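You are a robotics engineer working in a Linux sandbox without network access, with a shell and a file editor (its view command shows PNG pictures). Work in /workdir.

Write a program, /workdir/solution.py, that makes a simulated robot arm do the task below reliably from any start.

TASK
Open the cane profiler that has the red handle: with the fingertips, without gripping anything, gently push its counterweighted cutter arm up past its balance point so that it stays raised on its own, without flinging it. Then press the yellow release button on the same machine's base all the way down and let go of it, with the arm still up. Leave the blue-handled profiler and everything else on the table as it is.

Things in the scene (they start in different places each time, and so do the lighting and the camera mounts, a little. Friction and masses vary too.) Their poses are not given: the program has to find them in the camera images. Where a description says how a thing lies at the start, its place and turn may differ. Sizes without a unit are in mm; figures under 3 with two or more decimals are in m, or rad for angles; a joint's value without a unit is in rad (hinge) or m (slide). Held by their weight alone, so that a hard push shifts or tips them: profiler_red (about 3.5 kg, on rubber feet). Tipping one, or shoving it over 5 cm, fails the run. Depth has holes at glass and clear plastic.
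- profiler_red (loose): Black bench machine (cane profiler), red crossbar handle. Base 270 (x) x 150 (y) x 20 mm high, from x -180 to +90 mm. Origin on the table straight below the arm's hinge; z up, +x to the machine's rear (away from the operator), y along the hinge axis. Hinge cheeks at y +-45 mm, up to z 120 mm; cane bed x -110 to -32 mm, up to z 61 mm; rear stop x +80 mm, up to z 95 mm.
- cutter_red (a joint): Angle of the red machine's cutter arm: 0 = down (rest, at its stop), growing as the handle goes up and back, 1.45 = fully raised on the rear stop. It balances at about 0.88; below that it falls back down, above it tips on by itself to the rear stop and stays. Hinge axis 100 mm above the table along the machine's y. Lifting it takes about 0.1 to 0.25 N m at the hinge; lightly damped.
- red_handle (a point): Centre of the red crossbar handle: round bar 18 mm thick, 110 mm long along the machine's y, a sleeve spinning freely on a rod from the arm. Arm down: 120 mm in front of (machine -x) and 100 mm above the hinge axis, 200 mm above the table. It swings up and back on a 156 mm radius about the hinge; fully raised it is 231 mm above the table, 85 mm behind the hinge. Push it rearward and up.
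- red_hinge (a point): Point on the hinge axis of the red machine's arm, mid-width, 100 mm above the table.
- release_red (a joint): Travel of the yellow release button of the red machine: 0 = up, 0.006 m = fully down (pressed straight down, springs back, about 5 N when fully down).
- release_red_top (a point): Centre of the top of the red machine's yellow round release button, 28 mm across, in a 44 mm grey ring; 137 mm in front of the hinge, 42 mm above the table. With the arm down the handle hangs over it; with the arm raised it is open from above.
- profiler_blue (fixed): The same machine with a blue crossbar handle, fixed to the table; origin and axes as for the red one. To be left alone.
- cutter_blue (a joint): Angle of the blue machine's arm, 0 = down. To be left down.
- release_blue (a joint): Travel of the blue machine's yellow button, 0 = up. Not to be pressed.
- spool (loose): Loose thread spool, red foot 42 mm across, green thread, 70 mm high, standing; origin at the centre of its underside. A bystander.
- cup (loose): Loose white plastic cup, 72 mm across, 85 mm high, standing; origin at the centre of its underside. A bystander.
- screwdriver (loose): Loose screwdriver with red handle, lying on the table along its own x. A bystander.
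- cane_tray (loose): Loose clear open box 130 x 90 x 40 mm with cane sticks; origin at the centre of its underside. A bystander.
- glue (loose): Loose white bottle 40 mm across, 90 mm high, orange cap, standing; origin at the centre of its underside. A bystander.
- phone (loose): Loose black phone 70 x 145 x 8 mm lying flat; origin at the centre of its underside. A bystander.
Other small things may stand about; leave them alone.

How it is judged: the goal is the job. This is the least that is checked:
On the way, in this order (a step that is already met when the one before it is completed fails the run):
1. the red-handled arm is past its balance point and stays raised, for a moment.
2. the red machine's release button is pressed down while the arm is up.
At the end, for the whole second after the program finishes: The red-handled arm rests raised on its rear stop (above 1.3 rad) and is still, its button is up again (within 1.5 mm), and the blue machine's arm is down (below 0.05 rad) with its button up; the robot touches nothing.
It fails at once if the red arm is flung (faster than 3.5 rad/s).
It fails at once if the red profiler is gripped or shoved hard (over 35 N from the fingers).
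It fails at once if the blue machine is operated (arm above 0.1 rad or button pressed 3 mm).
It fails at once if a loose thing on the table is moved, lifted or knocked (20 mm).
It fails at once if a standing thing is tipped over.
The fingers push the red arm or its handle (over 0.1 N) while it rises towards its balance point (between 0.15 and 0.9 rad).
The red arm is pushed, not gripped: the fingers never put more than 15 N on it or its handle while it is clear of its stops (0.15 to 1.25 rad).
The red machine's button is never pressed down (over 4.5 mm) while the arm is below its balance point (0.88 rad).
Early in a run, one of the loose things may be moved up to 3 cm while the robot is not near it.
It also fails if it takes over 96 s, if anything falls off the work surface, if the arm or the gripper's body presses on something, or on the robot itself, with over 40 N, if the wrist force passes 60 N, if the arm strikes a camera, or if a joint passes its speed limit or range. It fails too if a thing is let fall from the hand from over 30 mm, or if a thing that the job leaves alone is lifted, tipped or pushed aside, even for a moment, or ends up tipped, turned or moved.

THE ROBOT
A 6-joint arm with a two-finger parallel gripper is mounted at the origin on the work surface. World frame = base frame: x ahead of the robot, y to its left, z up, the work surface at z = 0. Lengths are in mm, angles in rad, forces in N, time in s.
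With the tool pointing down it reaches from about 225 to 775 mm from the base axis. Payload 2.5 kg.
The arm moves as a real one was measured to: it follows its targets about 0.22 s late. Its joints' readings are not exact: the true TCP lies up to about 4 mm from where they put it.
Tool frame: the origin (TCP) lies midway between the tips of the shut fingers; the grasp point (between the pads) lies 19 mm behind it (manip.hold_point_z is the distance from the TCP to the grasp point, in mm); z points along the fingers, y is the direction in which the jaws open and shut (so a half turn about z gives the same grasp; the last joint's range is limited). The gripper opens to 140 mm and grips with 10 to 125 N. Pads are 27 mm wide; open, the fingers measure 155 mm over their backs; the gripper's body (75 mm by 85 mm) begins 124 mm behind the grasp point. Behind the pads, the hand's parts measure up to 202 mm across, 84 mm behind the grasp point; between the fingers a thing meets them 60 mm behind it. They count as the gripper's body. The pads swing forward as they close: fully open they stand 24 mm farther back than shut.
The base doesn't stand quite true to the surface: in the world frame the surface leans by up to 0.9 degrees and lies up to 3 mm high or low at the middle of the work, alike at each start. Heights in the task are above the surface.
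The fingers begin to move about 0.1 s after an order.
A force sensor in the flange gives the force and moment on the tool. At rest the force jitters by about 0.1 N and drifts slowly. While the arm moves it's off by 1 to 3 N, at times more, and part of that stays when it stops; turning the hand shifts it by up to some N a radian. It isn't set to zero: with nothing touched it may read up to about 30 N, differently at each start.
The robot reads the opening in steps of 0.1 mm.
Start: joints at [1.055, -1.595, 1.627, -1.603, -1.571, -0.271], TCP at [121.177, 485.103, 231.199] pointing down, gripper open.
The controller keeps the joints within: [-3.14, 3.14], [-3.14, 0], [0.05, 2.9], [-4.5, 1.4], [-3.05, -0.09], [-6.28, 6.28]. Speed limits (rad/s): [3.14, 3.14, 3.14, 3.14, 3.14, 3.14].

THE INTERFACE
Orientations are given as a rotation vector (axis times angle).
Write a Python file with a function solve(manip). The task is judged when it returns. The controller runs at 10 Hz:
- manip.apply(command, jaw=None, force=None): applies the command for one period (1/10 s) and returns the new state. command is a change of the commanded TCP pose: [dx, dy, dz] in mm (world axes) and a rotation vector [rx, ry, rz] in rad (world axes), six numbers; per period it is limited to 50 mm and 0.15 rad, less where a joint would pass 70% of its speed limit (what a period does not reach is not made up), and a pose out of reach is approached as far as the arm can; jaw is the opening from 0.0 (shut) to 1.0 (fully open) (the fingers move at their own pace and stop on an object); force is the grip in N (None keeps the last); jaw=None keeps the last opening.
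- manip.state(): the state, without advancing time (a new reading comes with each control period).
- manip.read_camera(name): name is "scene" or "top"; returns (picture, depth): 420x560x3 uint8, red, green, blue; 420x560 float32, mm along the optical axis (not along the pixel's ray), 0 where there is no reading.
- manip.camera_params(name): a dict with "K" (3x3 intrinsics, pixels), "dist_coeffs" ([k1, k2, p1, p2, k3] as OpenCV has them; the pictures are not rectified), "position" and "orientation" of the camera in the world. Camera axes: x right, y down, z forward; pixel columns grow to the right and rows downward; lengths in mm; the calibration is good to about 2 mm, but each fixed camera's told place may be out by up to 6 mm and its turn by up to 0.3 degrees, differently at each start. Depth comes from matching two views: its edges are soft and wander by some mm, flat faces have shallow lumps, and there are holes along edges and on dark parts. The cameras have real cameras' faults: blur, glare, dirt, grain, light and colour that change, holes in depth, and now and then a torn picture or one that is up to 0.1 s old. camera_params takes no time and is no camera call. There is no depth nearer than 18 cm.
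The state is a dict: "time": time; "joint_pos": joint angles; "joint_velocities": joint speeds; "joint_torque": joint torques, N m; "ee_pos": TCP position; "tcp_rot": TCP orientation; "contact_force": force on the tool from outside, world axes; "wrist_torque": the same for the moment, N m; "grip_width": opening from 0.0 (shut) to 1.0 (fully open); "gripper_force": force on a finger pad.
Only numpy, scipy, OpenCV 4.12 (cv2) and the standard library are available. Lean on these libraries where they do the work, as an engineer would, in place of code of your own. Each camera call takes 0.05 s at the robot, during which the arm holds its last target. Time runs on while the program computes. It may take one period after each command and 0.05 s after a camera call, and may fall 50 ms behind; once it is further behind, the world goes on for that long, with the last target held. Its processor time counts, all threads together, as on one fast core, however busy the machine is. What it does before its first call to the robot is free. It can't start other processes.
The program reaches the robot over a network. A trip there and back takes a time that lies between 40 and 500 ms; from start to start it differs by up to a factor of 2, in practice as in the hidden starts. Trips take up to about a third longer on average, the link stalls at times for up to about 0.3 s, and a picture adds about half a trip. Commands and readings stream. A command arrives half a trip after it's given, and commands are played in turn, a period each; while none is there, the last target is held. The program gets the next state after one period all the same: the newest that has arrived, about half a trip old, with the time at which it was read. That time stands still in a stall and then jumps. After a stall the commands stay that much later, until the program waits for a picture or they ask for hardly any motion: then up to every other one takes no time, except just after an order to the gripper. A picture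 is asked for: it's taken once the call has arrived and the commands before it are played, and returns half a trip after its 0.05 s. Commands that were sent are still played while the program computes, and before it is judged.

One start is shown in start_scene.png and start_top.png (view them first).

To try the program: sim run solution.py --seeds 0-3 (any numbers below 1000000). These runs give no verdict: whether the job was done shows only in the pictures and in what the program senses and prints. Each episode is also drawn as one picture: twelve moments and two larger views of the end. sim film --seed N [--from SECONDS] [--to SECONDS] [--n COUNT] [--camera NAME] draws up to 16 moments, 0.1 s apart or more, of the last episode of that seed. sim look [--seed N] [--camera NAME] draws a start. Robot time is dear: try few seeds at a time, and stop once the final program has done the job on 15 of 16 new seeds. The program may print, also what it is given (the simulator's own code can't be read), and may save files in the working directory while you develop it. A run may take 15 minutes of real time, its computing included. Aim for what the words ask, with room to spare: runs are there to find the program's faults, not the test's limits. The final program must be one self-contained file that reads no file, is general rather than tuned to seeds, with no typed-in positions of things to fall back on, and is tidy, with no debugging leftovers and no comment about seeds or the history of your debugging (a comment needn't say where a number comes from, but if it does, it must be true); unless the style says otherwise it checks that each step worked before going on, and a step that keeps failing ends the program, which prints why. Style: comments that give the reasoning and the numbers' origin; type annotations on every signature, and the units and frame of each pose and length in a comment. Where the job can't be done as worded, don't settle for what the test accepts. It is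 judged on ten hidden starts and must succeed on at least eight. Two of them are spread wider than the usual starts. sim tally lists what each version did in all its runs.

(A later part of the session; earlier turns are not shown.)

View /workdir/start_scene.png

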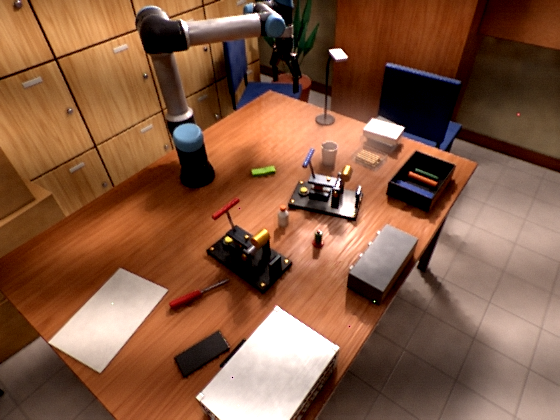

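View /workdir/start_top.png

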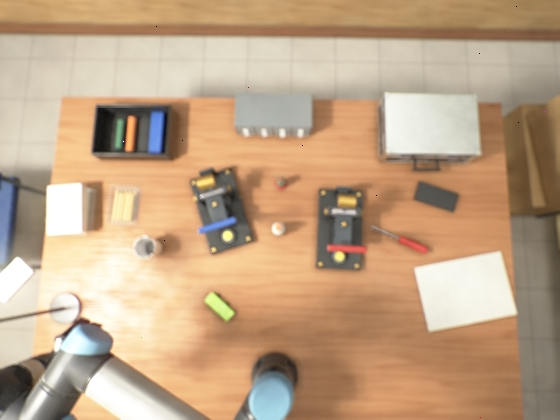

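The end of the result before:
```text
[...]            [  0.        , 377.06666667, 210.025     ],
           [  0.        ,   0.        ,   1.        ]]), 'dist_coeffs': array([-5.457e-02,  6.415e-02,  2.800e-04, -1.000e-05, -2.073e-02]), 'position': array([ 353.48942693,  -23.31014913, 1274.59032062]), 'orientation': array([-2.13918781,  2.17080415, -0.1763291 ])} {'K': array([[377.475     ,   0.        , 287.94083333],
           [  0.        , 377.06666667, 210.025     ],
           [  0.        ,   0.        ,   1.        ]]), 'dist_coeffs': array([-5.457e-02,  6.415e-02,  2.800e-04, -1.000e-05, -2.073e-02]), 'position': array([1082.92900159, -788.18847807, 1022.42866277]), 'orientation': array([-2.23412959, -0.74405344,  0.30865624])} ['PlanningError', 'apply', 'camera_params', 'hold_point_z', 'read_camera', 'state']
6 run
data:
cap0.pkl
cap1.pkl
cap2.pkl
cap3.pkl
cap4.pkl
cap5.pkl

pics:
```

```bash
cd /workdir; cat > v.py <<'E'
import numpy as np, cv2, pickle
from scipy.spatial.transform import Rotation as R
def cloud(dep,p):
    v,u=np.mgrid[:420,:560]
    n=cv2.undistortPoints(np.stack([u,v],-1).reshape(-1,1,2).astype(float),p['K'],p['dist_coeffs']).reshape(420,560,2)
    c=np.dstack([n,np.ones((420,560))])*dep[...,None]
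    return c@R.from_rotvec(p['orientation']).as_matrix().T+p['position']
if __name__=='__main__':
  rows=[];tops=[]
  for i in range(6):
    d=pickle.load(open(f'data/cap{i}.pkl','rb'));row=[]
    tops.append(d['top'][0][0])
    for c in('top','scene'):
        im,dep=d[c][0];P=cloud(dep,d[c+'_p'])
        m=(im[...,0]>1.*im[...,1]*2.2)&(P[...,2]>150)&(P[...,2]<220)&(P[...,0]>200)&(P[...,0]<800)&(dep>0)
        v,u=np.nonzero(m);u=int(np.median(u));v=int(np.median(v))
        print(i,c,m.sum(),np.median(P[m],0))
        u+= 0 if c=='top' else 20; v+=-15 if c=='top' else 30
        z=cv2.applyColorMap(np.clip((P[...,2]+20),0,255).astype(np.uint8),cv2.COLORMAP_TURBO)[...,::-1].copy();z[dep==0]=255
        for a in(im,z): row.append(cv2.resize(a[v-60:v+60,u-60:u+60],None,fx=4,fy=4,interpolation=cv2.INTER_CUBIC if a is im else cv2.INTER_NEAREST))
    rows.append(np.hstack(row))
  cv2.imwrite('a.png',np.vstack(rows[:3])[...,::-1]);cv2.imwrite('b.png',np.vstack(rows[3:])[...,::-1])
  cv2.imwrite('c.png',np.vstack([np.hstack(tops[:3]),np.hstack(tops[3:])])[...,::-1])
E
python3 v.py
```

View /workdir/a.png

View /workdir/b.png

View /workdir/c.png

```text
0 top 139 [468.52259717 292.80632294 210.60834105]
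0 scene 135 [ 548.63192262 1673.56254084  173.75503075]
1 top 120 [ 403.6812333  -167.21808496  206.14725117]
1 scene 941 [ 413.23372051 1674.46276413  184.27310418]
2 top 12 [525.15318333 168.8633793  204.08246274]
2 scene 624 [ 546.38640193 1702.76766206  189.79065141]
3 top 58 [ 551.86948514 -248.89608394  202.46416712]
3 scene 192 [ 570.45493149 -237.51852714  185.9983926 ]
4 top 133 [448.84898813 261.13956699 195.80723539]
4 scene 449 [ 473.38809373 1668.48277537  184.29693067]
numpy/_core/fromnumeric.py:3860: RuntimeWarning: Mean of empty slice.
  return _methods._mean(a, axis=axis, dtype=dtype,
numpy/_core/_methods.py:144: RuntimeWarning: invalid value encountered in scalar divide
  ret = ret.dtype.type(ret / rcount)
Traceback (most recent call last):
  File "/workdir/v.py", line 16, in <module>
    v,u=np.nonzero(m);u=int(np.median(u));v=int(np.median(v))
                        ~~~^^^^^^^^^^^^^^
ValueError: cannot convert float NaN to integer
```

```text
The path /workdir/a.png does not exist. Please provide a valid path.
```

```text
The path /workdir/b.png does not exist. Please provide a valid path.
```

```text
The path /workdir/c.png does not exist. Please provide a valid path.
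```

```bash
cd /workdir; sed -i 's/1.\*im\[...,1\]\*2.2)/1.*im[...,1]*1.5)\&(abs(P[...,1])<450)/' v.py; python3 v.py
```

View /workdir/a.png

View /workdir/b.png

View /workdir/c.png

```text
0 top 206 [468.95348016 292.81041421 208.02144007]
0 scene 151 [604.89526393 274.37790881 164.60403132]
1 top 170 [ 401.08576954 -162.39781424  202.6179698 ]
1 scene 209 [ 534.14631309 -140.40620628  165.17357636]
2 top 193 [538.01473589 196.63543167 200.71935375]
2 scene 202 [627.38675192 112.21444579 165.93034692]
3 top 171 [ 556.13768185 -248.89029041  199.08399152]
3 scene 274 [ 678.83282516 -233.05801102  170.96641856]
4 top 151 [448.76219234 264.89259197 194.43468563]
4 scene 245 [ 571.84092989 -228.12861387  171.11420193]
5 top 174 [399.77517703 297.56645851 199.13827599]
5 scene 198 [ 604.89765829 -208.13558524  165.42938381]
```

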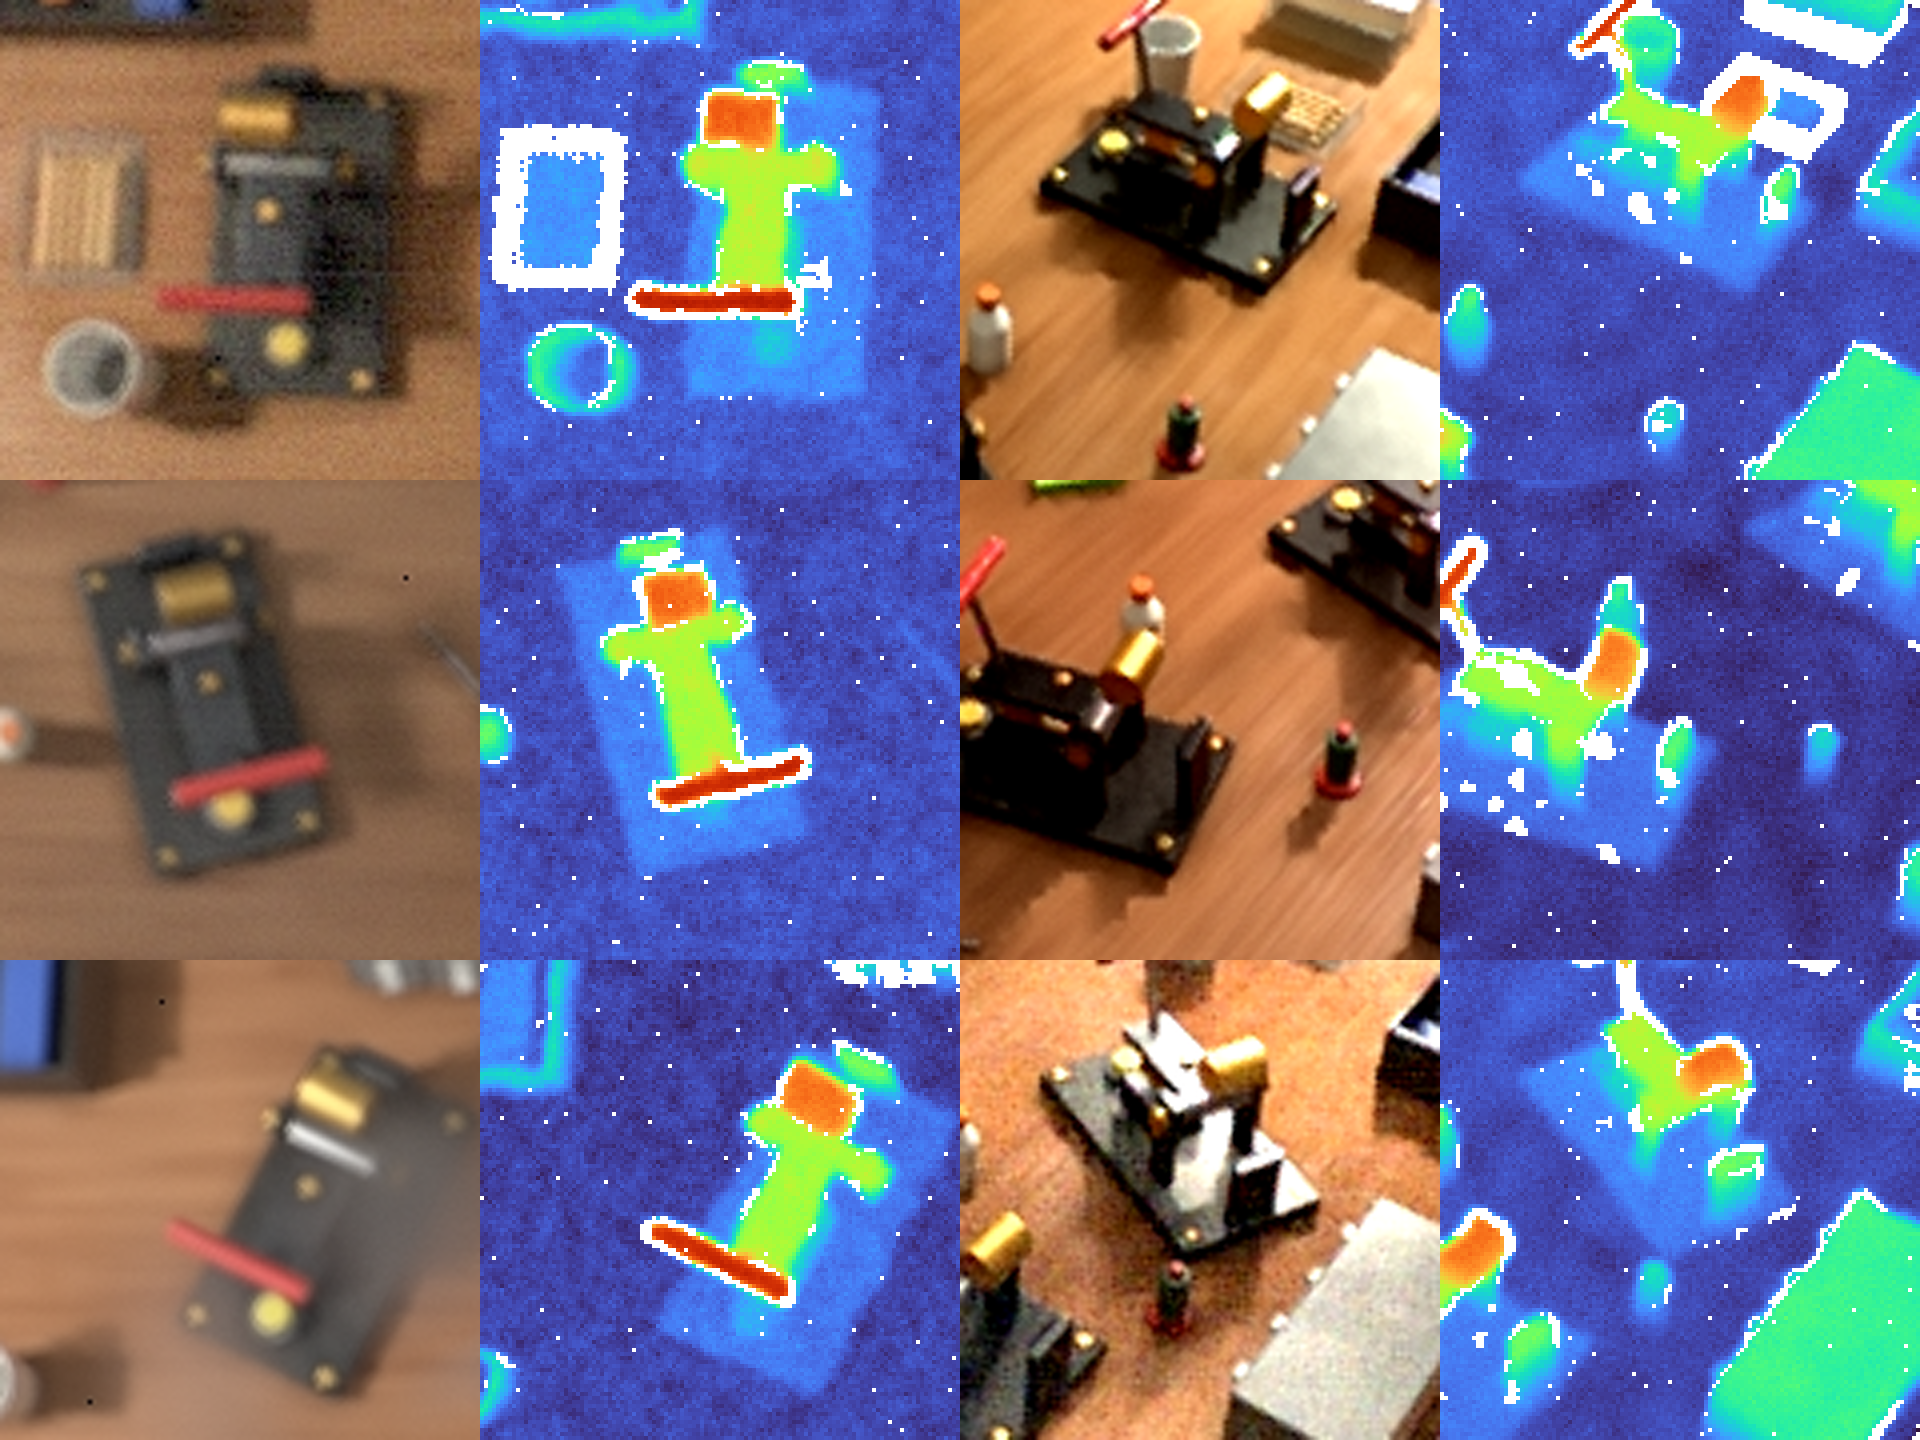

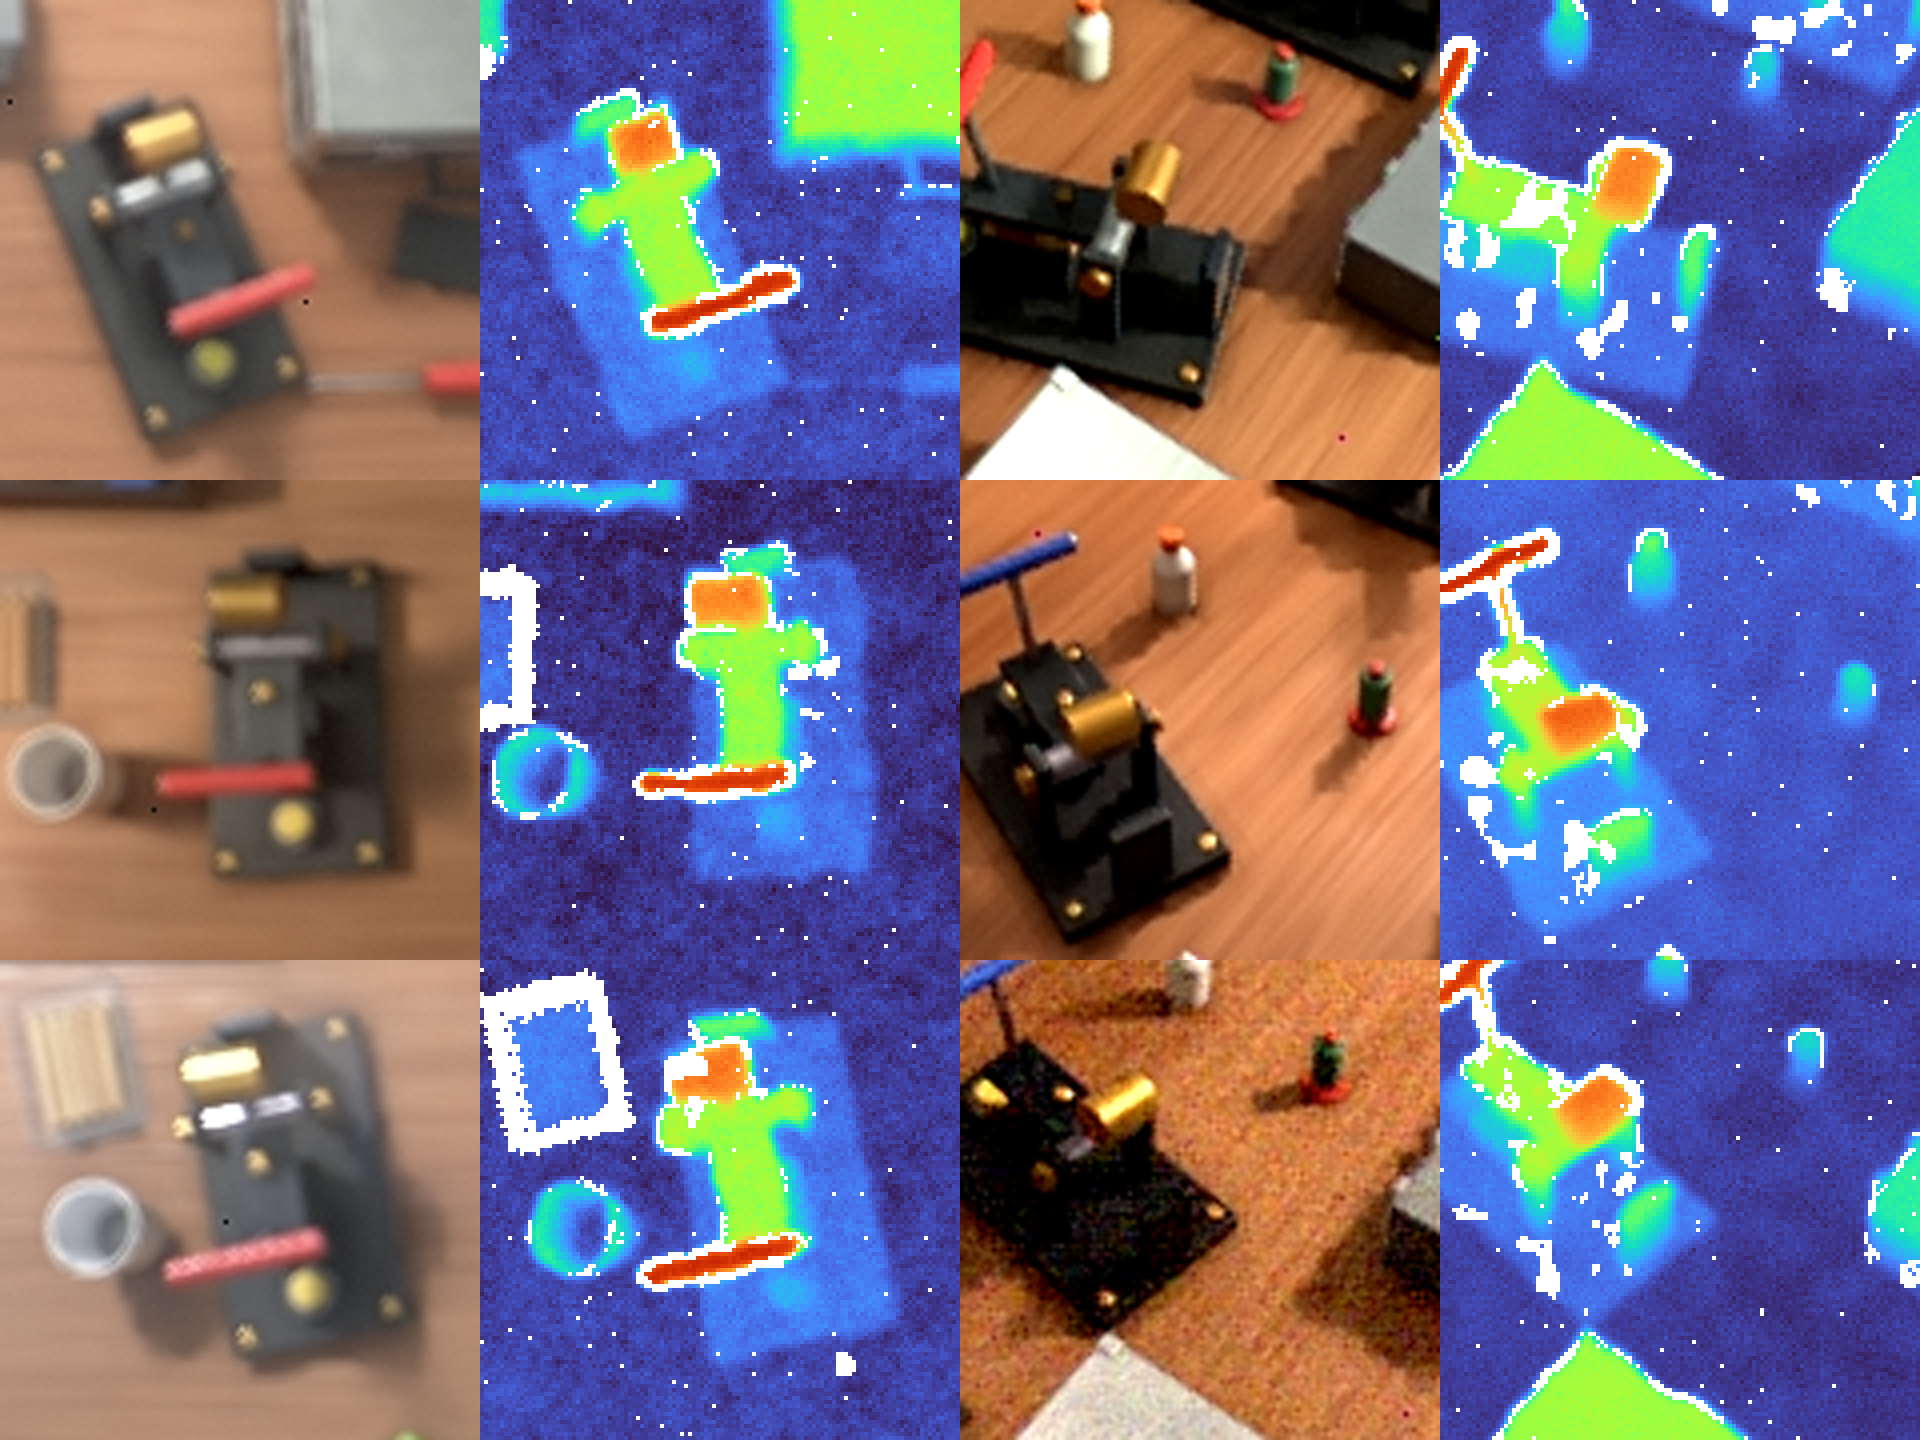

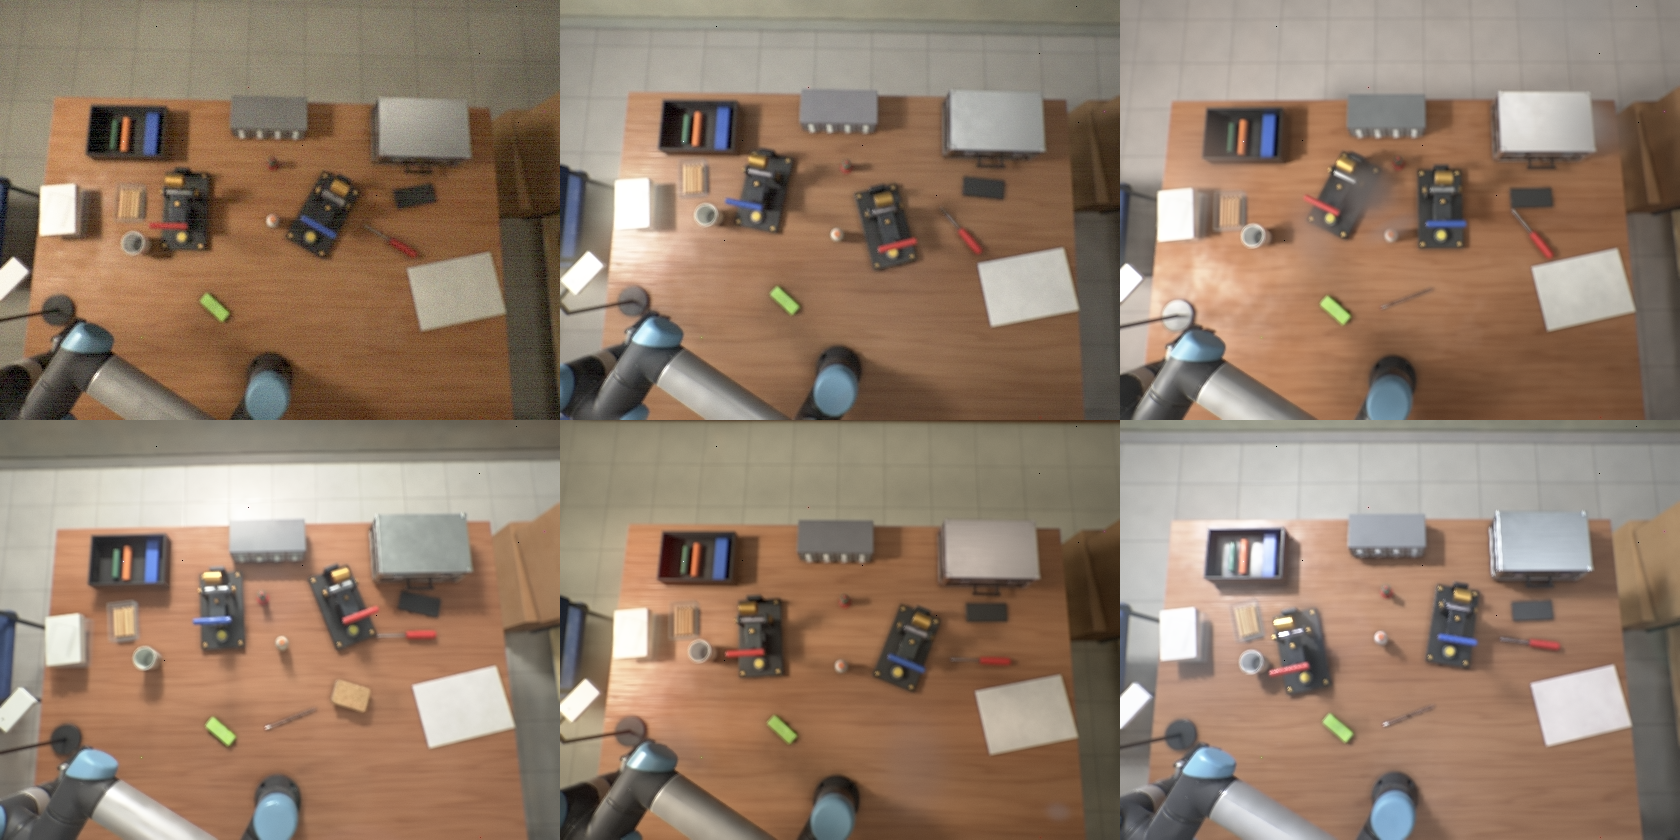

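```bash
cd /workdir; cat > m.py <<'E'
from v import *
from scipy.optimize import least_squares
def plane(P,ok):
    m=ok&(abs(P[...,2])<25)&(P[...,0]>150)&(P[...,0]<800)&(abs(P[...,1])<500)
    q=P[m];A=np.c_[q[:,:2]-[500,0],np.ones(len(q))];k=np.ones(len(q),bool)
    for t in(10,6,4,4,4):
        c=np.linalg.lstsq(A[k],q[k,2],rcond=None)[0];r=q[:,2]-A@c;k=abs(r)<t
    return c,r[k].std()
def box(p,lo,hi):
    lo=np.array(lo);hi=np.array(hi);q=abs(p-(lo+hi)/2)-(hi-lo)/2
    return np.linalg.norm(np.maximum(q,0),axis=1)+np.minimum(q.max(1),0)
def cyl(p,x,z,r,h):
    q=np.c_[np.hypot(p[:,0]-x,p[:,2]-z)-r,abs(p[:,1])-h]
    return np.linalg.norm(np.maximum(q,0),axis=1)+np.minimum(q.max(1),0)
def sdf(p):
    return np.min([box(p,(-180,-75,0),(90,75,20)),cyl(p,-120,200,9,55),box(p,(-115,-28,95),(0,28,115)),box(p,(-15,-50,20),(15,50,118)),cyl(p,40,160,18,25),box(p,(74,-25,20),(86,25,95))],0)
def loc(q,x):
    c,s=np.cos(x[2]),np.sin(x[2]);d=q-[x[0],x[1],0];return np.c_[c*d[:,0]+s*d[:,1],-s*d[:,0]+c*d[:,1],d[:,2]]
allp={'top':[],'scene':[]}
for i in range(6):
    d=pickle.load(open(f'data/cap{i}.pkl','rb'));C={}
    for c in('top','scene'):
        ds=np.array([x[1] for x in d[c]]);dep=np.median(ds,0)*(ds>0).all(0);P=cloud(dep,d[c+'_p'])
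        pl,sd=plane(P,dep>0);print(i,c,np.degrees(pl[:2]).round(2),pl[2].round(1),sd.round(1),'temporal',np.median(ds.std(0)).round(2))
        P[...,2]-=(P[...,:2]-[500,0])@pl[:2]+pl[2];C[c]=(P,dep>0,d[c][0][0])
    P,ok,im=C['top'];m=ok&(abs(P[...,2]-205)<15)&(P[...,0]>250)&(P[...,0]<750)&(abs(P[...,1])<450)
    n,l=cv2.connectedComponents(m.astype(np.uint8))
    for k in range(1,n):
        q=P[l==k]
        if len(q)<50:continue
        mu=q.mean(0);w,V=np.linalg.eigh(np.cov(q[:,:2].T));a=V[:,0]*np.sign(V[0,0])
        x0=np.r_[mu[:2]+120*a,np.arctan2(a[1],a[0])];print('  ',len(q),mu.round(1),np.sqrt(12*w).round(),im[l==k].mean(0).round(),x0.round(2))
        for c in C:
            Q=C[c][0][C[c][1]];col=C[c][2][C[c][1]];L=loc(Q,x0);s=(abs(L[:,0]+45)<150)&(abs(L[:,1])<88)&(L[:,2]>12)&(L[:,2]<230)
            r=least_squares(lambda x:sdf(loc(Q[s],x)),x0,loss='cauchy',f_scale=3,x_scale=[1,1,.01]);print('       ',c,r.x.round(3))
            L=loc(Q,r.x);s=(abs(L[:,0]+45)<160)&(abs(L[:,1])<100)&(L[:,2]<240);allp[c].append(np.c_[L[s],col[s]])
out=[]
for c in allp:
    A=np.vstack(allp[c]);row=[]
    for (a,b,sel) in((0,2,abs(A[:,1])<18),(0,2,abs(abs(A[:,1])-45)<8),(0,1,A[:,2]>28)):
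        im=np.full((520,660,3),255,np.uint8);B=A[sel];B=B[np.argsort(B[:,2])]
        off=10 if b==2 else 130
        for g in range(-200,260,20):
            cv2.line(im,((g+210)*2,0),((g+210)*2,520),(200,200,255) if g%100==0 else (230,230,230));cv2.line(im,(0,519-(g+off)*2),(660,519-(g+off)*2),(200,200,255) if g%100==0 else (230,230,230))
        im[np.clip(519-((B[:,b]+off)*2).astype(int),0,519),((B[:,a]+210)*2).astype(int)]=B[:,3:];row.append(im)
    out.append(np.hstack(row))
cv2.imwrite('a.png',np.vstack(out)[...,::-1])
E
python3 m.py
```

View /workdir/a.png

```text
0 top [-0.27 -0.03] 5.4 2.0 temporal 3.0
0 scene [-0.45  0.23] 0.2 1.9 temporal 3.2
   126 [ 474.6 -135.2  201.8] [ 12. 104.] [ 67.  81. 129.] [ 5.7997e+02 -1.9266e+02 -5.0000e-01]
        top [ 5.72496e+02 -1.91301e+02 -4.94000e-01]
        scene [ 5.81011e+02 -1.91800e+02 -4.97000e-01]
   154 [468.9 293.1 202.7] [ 13. 111.] [166.  71.  62.] [5.8884e+02 2.9482e+02 1.0000e-02]
        top [ 5.85017e+02  3.00021e+02 -1.00000e-03]
        scene [5.78756e+02 3.02533e+02 3.00000e-03]
1 top [-0.51 -0.26] 0.6 2.0 temporal 2.89
1 scene [-0.39 -0.16] -5.8 1.9 temporal 3.2
   118 [511.4 278.7 202.5] [ 11. 107.] [ 89. 107. 169.] [ 6.2996e+02  2.5989e+02 -1.6000e-01]
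        top [ 6.23481e+02  2.63634e+02 -1.66000e-01]
        scene [ 6.26978e+02  2.67091e+02 -1.66000e-01]
   133 [ 401.2 -163.9  202.7] [ 11. 101.] [178.  75.  69.] [ 5.1780e+02 -1.3553e+02  2.4000e-01]
        top [ 5.12852e+02 -1.38299e+02  2.53000e-01]
        scene [ 5.13173e+02 -1.33800e+02  2.83000e-01]
2 top [-0.48  0.03] -2.0 2.0 temporal 2.84
2 scene [-0.75  0.16] 1.3 1.9 temporal 3.22
   133 [536.2 195.3 204.6] [ 11. 102.] [206. 100.  95.] [ 6.4485e+02  1.4429e+02 -4.4000e-01]
        top [ 6.42218e+02  1.47756e+02 -4.58000e-01]
        scene [ 6.32528e+02  1.51434e+02 -4.55000e-01]
   109 [ 481.9 -155.4  203.6] [  8. 108.] [ 78. 101. 167.] [ 6.0184e+02 -1.5702e+02 -1.0000e-02]
        top [ 5.95563e+02 -1.57858e+02  6.00000e-03]
        scene [ 5.89089e+02 -1.56087e+02 -2.20000e-02]
3 top [-0.49  0.24] 0.5 2.0 temporal 2.98
3 scene [-0.41  0.13] -2.8 1.9 temporal 3.23
   116 [ 556.6 -248.   202. ] [ 11. 113.] [220. 105. 100.] [ 6.7024e+02 -2.0930e+02  3.3000e-01]
        top [ 6.64513e+02 -2.12072e+02  3.39000e-01]
        scene [ 6.70221e+02 -2.18399e+02  3.14000e-01]
   127 [548.3 182.1 201.8] [12. 97.] [123. 144. 206.] [6.6808e+02 1.8994e+02 7.0000e-02]
        top [6.60842e+02 1.93100e+02 3.90000e-02]
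        scene [6.68557e+02 1.85740e+02 5.40000e-02]
4 top [-0.59 -0.08] -8.0 2.0 temporal 3.03
4 scene [-0.57  0.02] 5.9 1.9 temporal 3.18
   119 [449.6 267.1 203.2] [ 12. 100.] [193.  78.  70.] [5.6926e+02 2.7650e+02 8.0000e-02]
        top [5.63912e+02 2.77228e+02 8.60000e-02]
        scene [5.63102e+02 2.75603e+02 6.00000e-02]
   149 [ 426.7 -197.2  203.6] [ 14. 100.] [ 66.  82. 124.] [ 5.3753e+02 -2.4311e+02 -3.9000e-01]
        top [ 5.33178e+02 -2.46825e+02 -3.81000e-01]
        scene [ 5.34855e+02 -2.44085e+02 -3.84000e-01]
5 top [-0.5  -0.07] -4.0 2.0 temporal 2.91
5 scene [-0.54 -0.13] -3.4 1.9 temporal 3.25
   127 [ 480.4 -184.8  202.5] [ 10. 109.] [ 92. 117. 200.] [ 5.9917e+02 -2.0198e+02 -1.4000e-01]
        top [ 5.90531e+02 -2.10280e+02 -1.64000e-01]
        scene [ 5.94596e+02 -2.08584e+02 -1.66000e-01]
   132 [400.9 296.5 203.4] [ 11. 101.] [221. 125. 128.] [5.1843e+02 3.2069e+02 2.0000e-01]
        top [5.14273e+02 3.19055e+02 2.01000e-01]
        scene [5.07957e+02 3.18615e+02 2.15000e-01]
```

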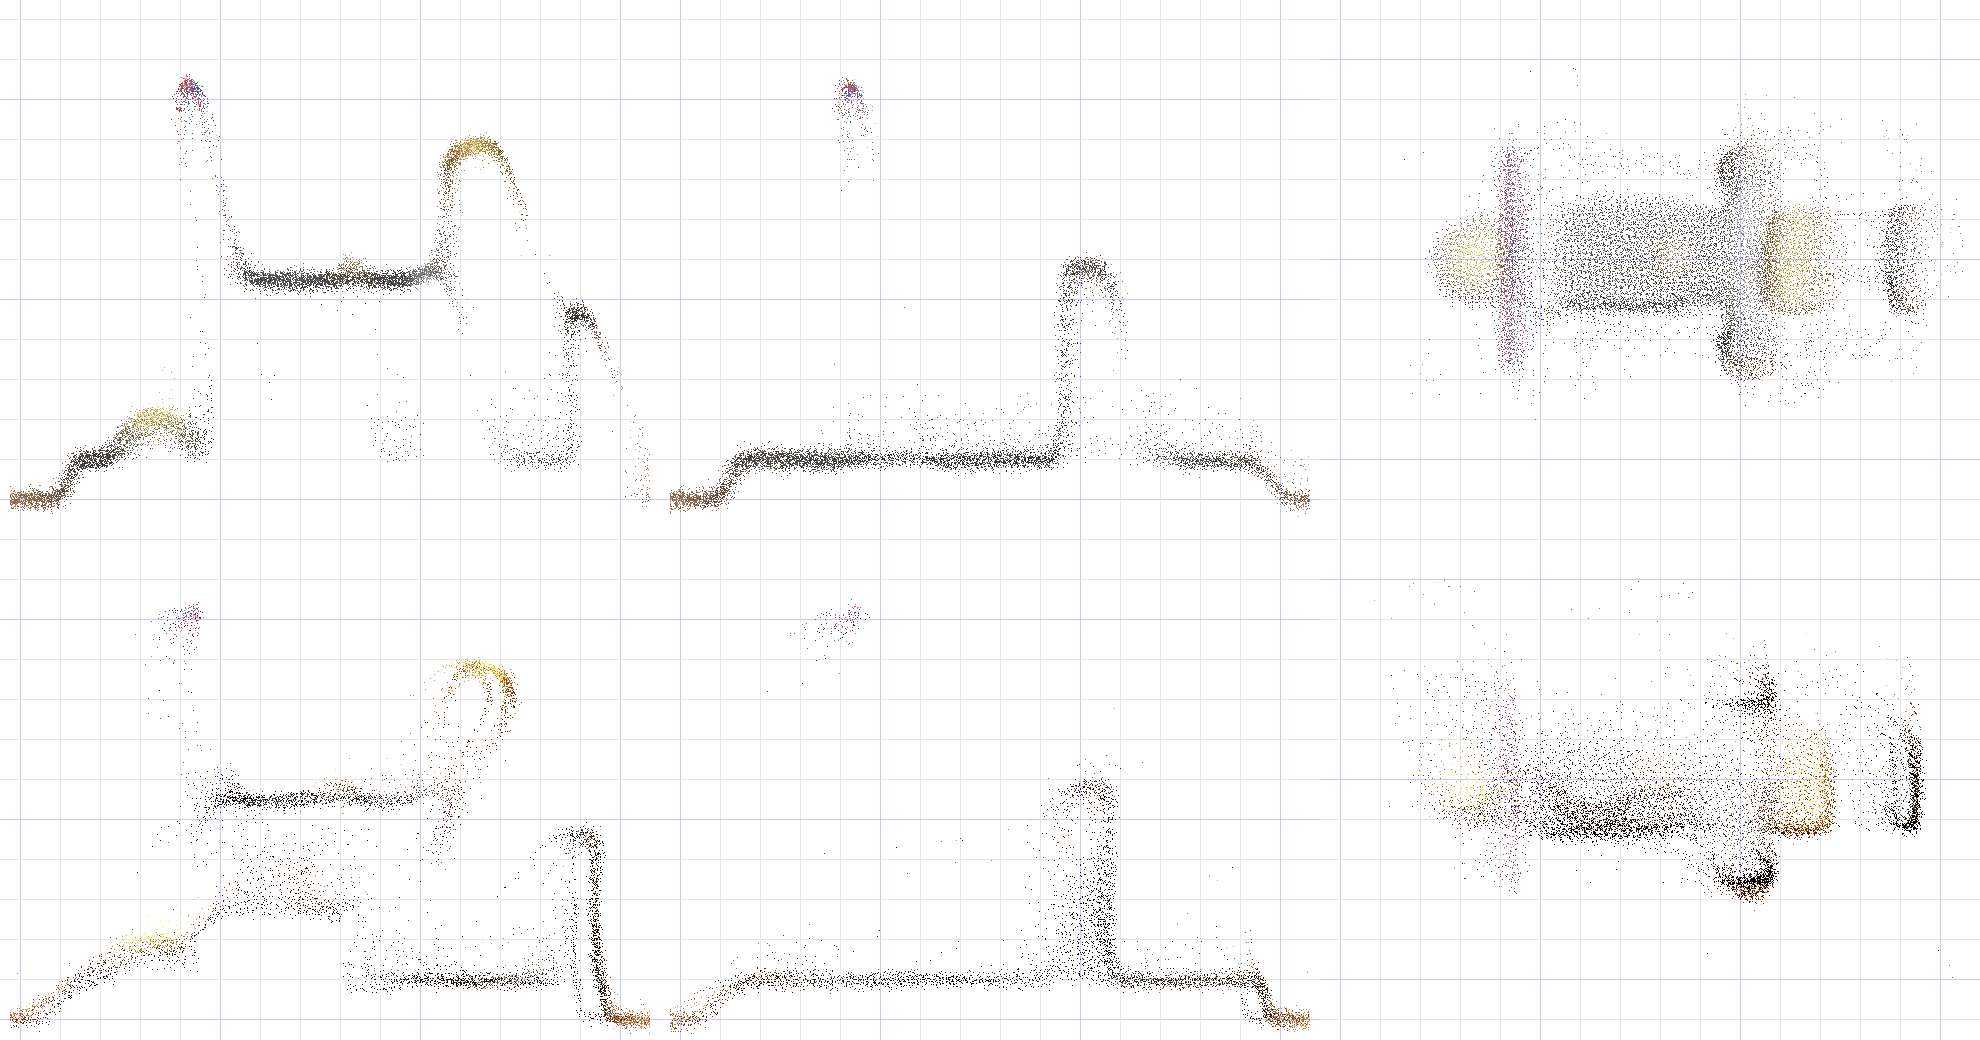

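```bash
cd /workdir; cat > perc.py <<'E'
"""Raise the red cane profiler's cutter arm with the shut fingertips, then press its release button.

Lengths are in mm, angles in rad, forces in N and times in s. Frames:
  world    the robot's base frame;
  table    world x and y, with z the height above the (slightly leaning) surface;
  machine  origin on the table below the hinge, +x to the rear, y along the hinge, z up.
"""
from __future__ import annotations

from dataclasses import dataclass
from typing import Any

import cv2
import numpy as np
from scipy.optimize import least_squares
from scipy.spatial.transform import Rotation

# ---- The machine (mm, machine frame; from the task's description unless noted) ----
HINGE_Z = 100.0
HANDLE_DOWN = np.array([-120.0, 0.0, 200.0])
HANDLE_RADIUS = 9.0
ARM_UP = 1.45  # rad, on the rear stop
BUTTON_TOP = np.array([-137.0, 0.0, 42.0])
BUTTON_TRAVEL = 6.0
# Solid model for the depth fit. Boxes are (low corner, high corner); bars are cylinders along y,
# (x, z, radius, half length). Sizes that the task does not give were read off the depth pictures.
FIXED_BOXES = (
    ((-180, -75, -60), (90, 75, 20)),  # base, continued downward: table seen in its place is a misfit
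    ((-153, -16, 0), (-121, 16, 38)),  # button and ring, as the soft depth shows them
    ((-110, -20, 0), (-32, 20, 58)),  # cane bed
    ((-14, 39, 0), (14, 53, 119)),  # hinge cheeks
    ((-14, -53, 0), (14, -39, 119)),
    ((74, -25, 0), (86, 25, 95)),  # rear stop
)
FIXED_BARS = ((0, HINGE_Z, 13, 58),)  # hinge barrel
ARM_BOX = ((-108, -28, 90), (0, 28, 110))  # this and the next two turn with the arm; given arm down
WEIGHT_BAR = (25, 159, 19, 25)
HANDLE_BAR = (HANDLE_DOWN[0], HANDLE_DOWN[2], HANDLE_RADIUS, 55)

CAMERAS = ("top", "scene")


class StepFailed(Exception):
    """A step did not work and the program cannot go on; the message says why."""


# ---- Perception ----


@dataclass
class View:
    """What one camera sees of the work area."""

    points: np.ndarray  # (n, 3) mm, table frame
    colours: np.ndarray  # (n, 3) red, green, blue
    plane: np.ndarray  # the surface in the world frame: z = plane @ (x, y, 1), mm


@dataclass
class Machine:
    """Where the red machine stands and how far its arm is raised."""

    pose: np.ndarray  # x, y (mm) and yaw (rad) of the machine frame in the table frame
    plane: np.ndarray  # the surface in the world frame: z = plane @ (x, y, 1), mm
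    angle: float  # rad, of the cutter arm

    def to_world(self, point: np.ndarray) -> np.ndarray:
        """A point in the machine frame (mm) as a point in the world frame (mm)."""
        slope = self.plane[:2]
        lean = Rotation.from_rotvec([slope[1], -slope[0], 0.0])
        origin = np.append(self.pose[:2], slope @ self.pose[:2] + self.plane[2])
        return origin + (lean * Rotation.from_euler("z", self.pose[2])).apply(point)


def to_machine(points: np.ndarray, pose: np.ndarray) -> np.ndarray:
    """Table-frame points (mm) in the frame of a machine at pose (x, y in mm, yaw in rad)."""
    return (points - [pose[0], pose[1], 0.0]) @ Rotation.from_euler("z", pose[2]).as_matrix()


def swing(points: np.ndarray, angle: float) -> np.ndarray:
    """Machine-frame points (mm) turned about the hinge as the arm rises by angle (rad)."""
    hinge = np.array([0.0, 0.0, HINGE_Z])
    return (points - hinge) @ Rotation.from_euler("y", angle).as_matrix().T + hinge


def box_distance(points: np.ndarray, box: tuple) -> np.ndarray:
    """Signed distance (mm) from machine-frame points to a box."""
    low, high = np.array(box, float)
    x, y, z = (np.abs(points - (low + high) / 2) - (high - low) / 2).T
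    outside = np.sqrt(np.maximum(x, 0) ** 2 + np.maximum(y, 0) ** 2 + np.maximum(z, 0) ** 2)
    return outside + np.minimum(np.maximum(np.maximum(x, y), z), 0)


def bar_distance(points: np.ndarray, bar: tuple) -> np.ndarray:
    """Signed distance (mm) from machine-frame points to a cylinder along y."""
    x, z, radius, half_length = bar
    across = np.hypot(points[:, 0] - x, points[:, 2] - z) - radius
    along = np.abs(points[:, 1]) - half_length
    return np.hypot(np.maximum(across, 0), np.maximum(along, 0)) + np.minimum(np.maximum(across, along), 0)


def model_distance(points: np.ndarray, angle: float) -> np.ndarray:
    """Signed distance (mm) from machine-frame points to the table and the machine, arm at angle (rad)."""
    on_arm = swing(points, -angle)
    parts = [points[:, 2], box_distance(on_arm, ARM_BOX)]
    parts += [bar_distance(on_arm, bar) for bar in (WEIGHT_BAR, HANDLE_BAR)]
    parts += [box_distance(points, box) for box in FIXED_BOXES]
    parts += [bar_distance(points, bar) for bar in FIXED_BARS]
    return np.min(parts, axis=0)


class Camera:
    """Turns a fixed camera's pictures into coloured points above the table."""

    def __init__(self, manip: Any, name: str) -> None:
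        self.manip, self.name = manip, name
        params = manip.camera_params(name)
        self.position = np.asarray(params["position"], float)  # mm, world
        rows, columns = np.mgrid[:420, :560]
        pixels = np.stack([columns, rows], axis=-1).reshape(-1, 1, 2).astype(float)
        flat = cv2.undistortPoints(pixels, np.asarray(params["K"]), np.asarray(params["dist_coeffs"]))
        # One world-frame ray a pixel, scaled to 1 mm along the optical axis as the depth is.
        self.rays = Rotation.from_rotvec(params["orientation"]).apply(cv2.convertPointsToHomogeneous(flat)[:, 0])

    def view(self, frames: int) -> View:
        """Pool some frames, so that grain, holes and a torn picture count for less."""
        clouds, colours = [], []
        for _ in range(frames):
            picture, depth = self.manip.read_camera(self.name)
            depth = depth.ravel()
            cloud = self.position + self.rays * depth[:, None]
            # The room in front of the robot, up to the top of the handle's swing (265 mm).
            x, y, z = cloud.T
            keep = (depth > 0) & (x > 100) & (x < 900) & (np.abs(y) < 650) & (z > -30) & (z < 280)
            clouds.append(cloud[keep])
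            colours.append(picture.reshape(-1, 3)[keep])
        points = np.vstack(clouds)
        plane = fit_surface(points)
        points[:, 2] -= points[:, :2] @ plane[:2] + plane[2]
        return View(points, np.vstack(colours).astype(float), plane)


def fit_surface(points: np.ndarray) -> np.ndarray:
    """The table's plane z = plane @ (x, y, 1) through world-frame points (mm)."""
    sample = points[::7]
    design = np.column_stack([sample[:, :2], np.ones(len(sample))])
    plane = np.zeros(3)
    for band in (25.0, 12.0, 8.0, 6.0, 6.0):  # narrowing to twice the depth's 3 mm grain
        near = np.abs(sample[:, 2] - design @ plane) < band
        if near.sum() < 200:
            raise StepFailed("a camera does not show the table")
        plane = np.linalg.lstsq(design[near], sample[near, 2], rcond=None)[0]
    return plane


def points_around(view: View, pose: np.ndarray, margin: float) -> np.ndarray:
    """The table-frame points within margin (mm) of the base's outline, for a machine at pose."""
    local = to_machine(view.points, pose)
    return view.points[(np.abs(local[:, 0] + 45) < 135 + margin) & (np.abs(local[:, 1]) < 75 + margin)]


def fit_pose(view: View, guess: np.ndarray, angle: float) -> tuple[np.ndarray, int]:
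    """Fit the model to one view. Returns the pose (x, y in mm, yaw in rad; table frame) and its support.

    The support is the number of points on the model above its base, which bare table cannot give.
    """
    pose = guess
    # First with a wide basin, as the machine may have been moved 30 mm; then tight against outliers.
    for margin, scale, count in ((45.0, 12.0, 1200), (20.0, 4.0, 3000)):
        points = points_around(view, pose, margin)
        if len(points) < 100:
            return guess, 0
        sample = points[:: len(points) // count + 1]
        pose = least_squares(
            lambda p: model_distance(to_machine(sample, p), angle),
            pose, loss="cauchy", f_scale=scale, x_scale=[1.0, 1.0, 0.01], ftol=1e-4, max_nfev=25,
        ).x
    local = to_machine(points[points[:, 2] > 70], pose)
    return pose, int((np.abs(model_distance(local, angle)) < 5).sum())


def is_red(colours: np.ndarray) -> np.ndarray:
    """The handle's red: green well below red, and near blue, unlike the brass counterweight's."""
    red, green, blue = colours.T
    return (red > 1.3 * green) & (red > 1.3 * blue) & (green - blue < 0.4 * (red - blue))


def find_machine(views: list[View]) -> np.ndarray:
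    """A first pose (x, y in mm, yaw in rad; table frame), from the red bar 200 mm above the table."""
    bar = np.vstack([
        view.points[(np.abs(view.points[:, 2] - HANDLE_DOWN[2]) < 18) & is_red(view.colours), :2]
        for view in views
    ])
    if len(bar) < 30:
        raise StepFailed("no red handle is in view")
    # Keep the densest cluster; 75 mm takes in the 110 mm bar as both cameras place it.
    centre = max(bar[:: len(bar) // 100 + 1], key=lambda p: np.sum(np.linalg.norm(bar - p, axis=1) < 60))
    for _ in range(3):
        cluster = bar[np.linalg.norm(bar - centre, axis=1) < 75]
        centre = cluster.mean(axis=0)
    across = np.linalg.eigh(np.cov(cluster.T))[1][:, 0]
    # The hinge lies on one side of the bar or the other: the depth fit says which.
    guesses = [np.append(centre - HANDLE_DOWN[0] * rear, np.arctan2(rear[1], rear[0])) for rear in (across, -across)]
    return max((fit_pose(views[0], guess, 0.0) for guess in guesses), key=lambda fit: fit[1])[0]
E
cat > t1.py <<'E'
import pickle,time,glob,sys
from perc import *
class M:
    def __init__(s,d):s.d=d;s.i=0
    def camera_params(s,n):return s.d[n+'_p']
    def read_camera(s,n):s.i+=1;return s.d[n][s.i%len(s.d[n])]
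rng=np.random.default_rng(0)
for i in range(6):
    m=M(pickle.load(open(f'data/cap{i}.pkl','rb')));cams=[Camera(m,n) for n in CAMERAS]
    t=time.process_time();vs=[c.view(2) for c in cams];g=find_machine(vs);t1=time.process_time()-t
    for c,v in zip(cams,vs):
        t=time.process_time();p,s=fit_pose(v,g,0);t=time.process_time()-t
        worst=0
        for a in np.arange(8)*np.pi/4:
            q,_=fit_pose(v,p+[38*np.cos(a),38*np.sin(a),rng.uniform(-.1,.1)],0);worst=max(worst,np.linalg.norm(q-p))
        # colour check
        im=m.d[c.name][0][0].reshape(-1,3).astype(float);o=[]
        for z,ctr,rad,f in((200,[-120,0],75,lambda k:(k[:,0]>1.5*k[:,1])&(k[:,1]-k[:,2]<.2*(k[:,0]-k[:,2]))),(42,[-137,0],25,lambda k:(k[:,1]>.7*k[:,0])&(k[:,1]>1.4*k[:,2])&(k[:,1]>90))):
            zz=z+v.plane@[p[0],p[1],1];P=c.position+c.rays*((zz-c.position[2])/c.rays[:,2])[:,None];L=to_machine(P,p)
            k=(abs(L[:,1])<rad)&(abs(L[:,0]-ctr[0])<25)&f(im);o.append((L[k,:2].mean(0)-ctr).round(1))
        print(i,c.name,p.round(3),s,'t',round(t1,2),round(t,2),'basin',round(worst,1),'handle,button',*o)
E
OMP_NUM_THREADS=1 python3 t1.py
```

```text
0 top [5.88405e+02 2.99178e+02 7.00000e-03] 2007 t 0.18 0.06 basin 1.0 handle,button [ 2.9 -8.6] [ 1.3 -0.6]
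0 scene [5.81099e+02 3.01384e+02 1.70000e-02] 897 t 0.18 0.05 basin 0.9 handle,button [  3.5 -10.9] [1.1 1.3]
1 top [ 5.17917e+02 -1.37870e+02  2.65000e-01] 1792 t 0.19 0.03 basin 1.7 handle,button [ 3.4 -1.7] [-2.2 -0.7]
1 scene [ 5.15409e+02 -1.33002e+02  2.89000e-01] 1250 t 0.19 0.04 basin 0.7 handle,button [ 1.8 -0.1] [1.5 1.9]
2 top [ 6.44335e+02  1.45656e+02 -4.47000e-01] 2072 t 0.19 0.04 basin 1.2 handle,button [ 0.9 -0.8] [ 0.8 -0.7]
2 scene [ 6.32822e+02  1.50169e+02 -4.40000e-01] 1099 t 0.19 0.05 basin 0.4 handle,button [-0.1  9. ] [ 0.4 -2. ]
3 top [ 6.67190e+02 -2.09286e+02  3.30000e-01] 1704 t 0.19 0.04 basin 1.0 handle,button [3.  2.2] [2.3 0.7]
3 scene [ 6.72582e+02 -2.17911e+02  3.45000e-01] 1729 t 0.19 0.04 basin 0.6 handle,button [ 3.4 -0. ] [ 1.8 -1.9]
4 top [5.68551e+02 2.77357e+02 1.00000e-01] 1759 t 0.17 0.04 basin 0.8 handle,button [1.9 1.2] [0.5 3.2]
4 scene [5.64231e+02 2.74611e+02 8.50000e-02] 907 t 0.17 0.04 basin 0.4 handle,button [ 4.7 -6.2] [ 2.6 -0.5]
5 top [5.17174e+02 3.19644e+02 2.24000e-01] 2044 t 0.18 0.04 basin 0.6 handle,button [ 1.4 -0.9] [1.  0.9]
5 scene [5.10546e+02 3.17684e+02 2.27000e-01] 766 t 0.18 0.04 basin 0.4 handle,button [ 4.5 -0.9] [3.7 1.1]
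```

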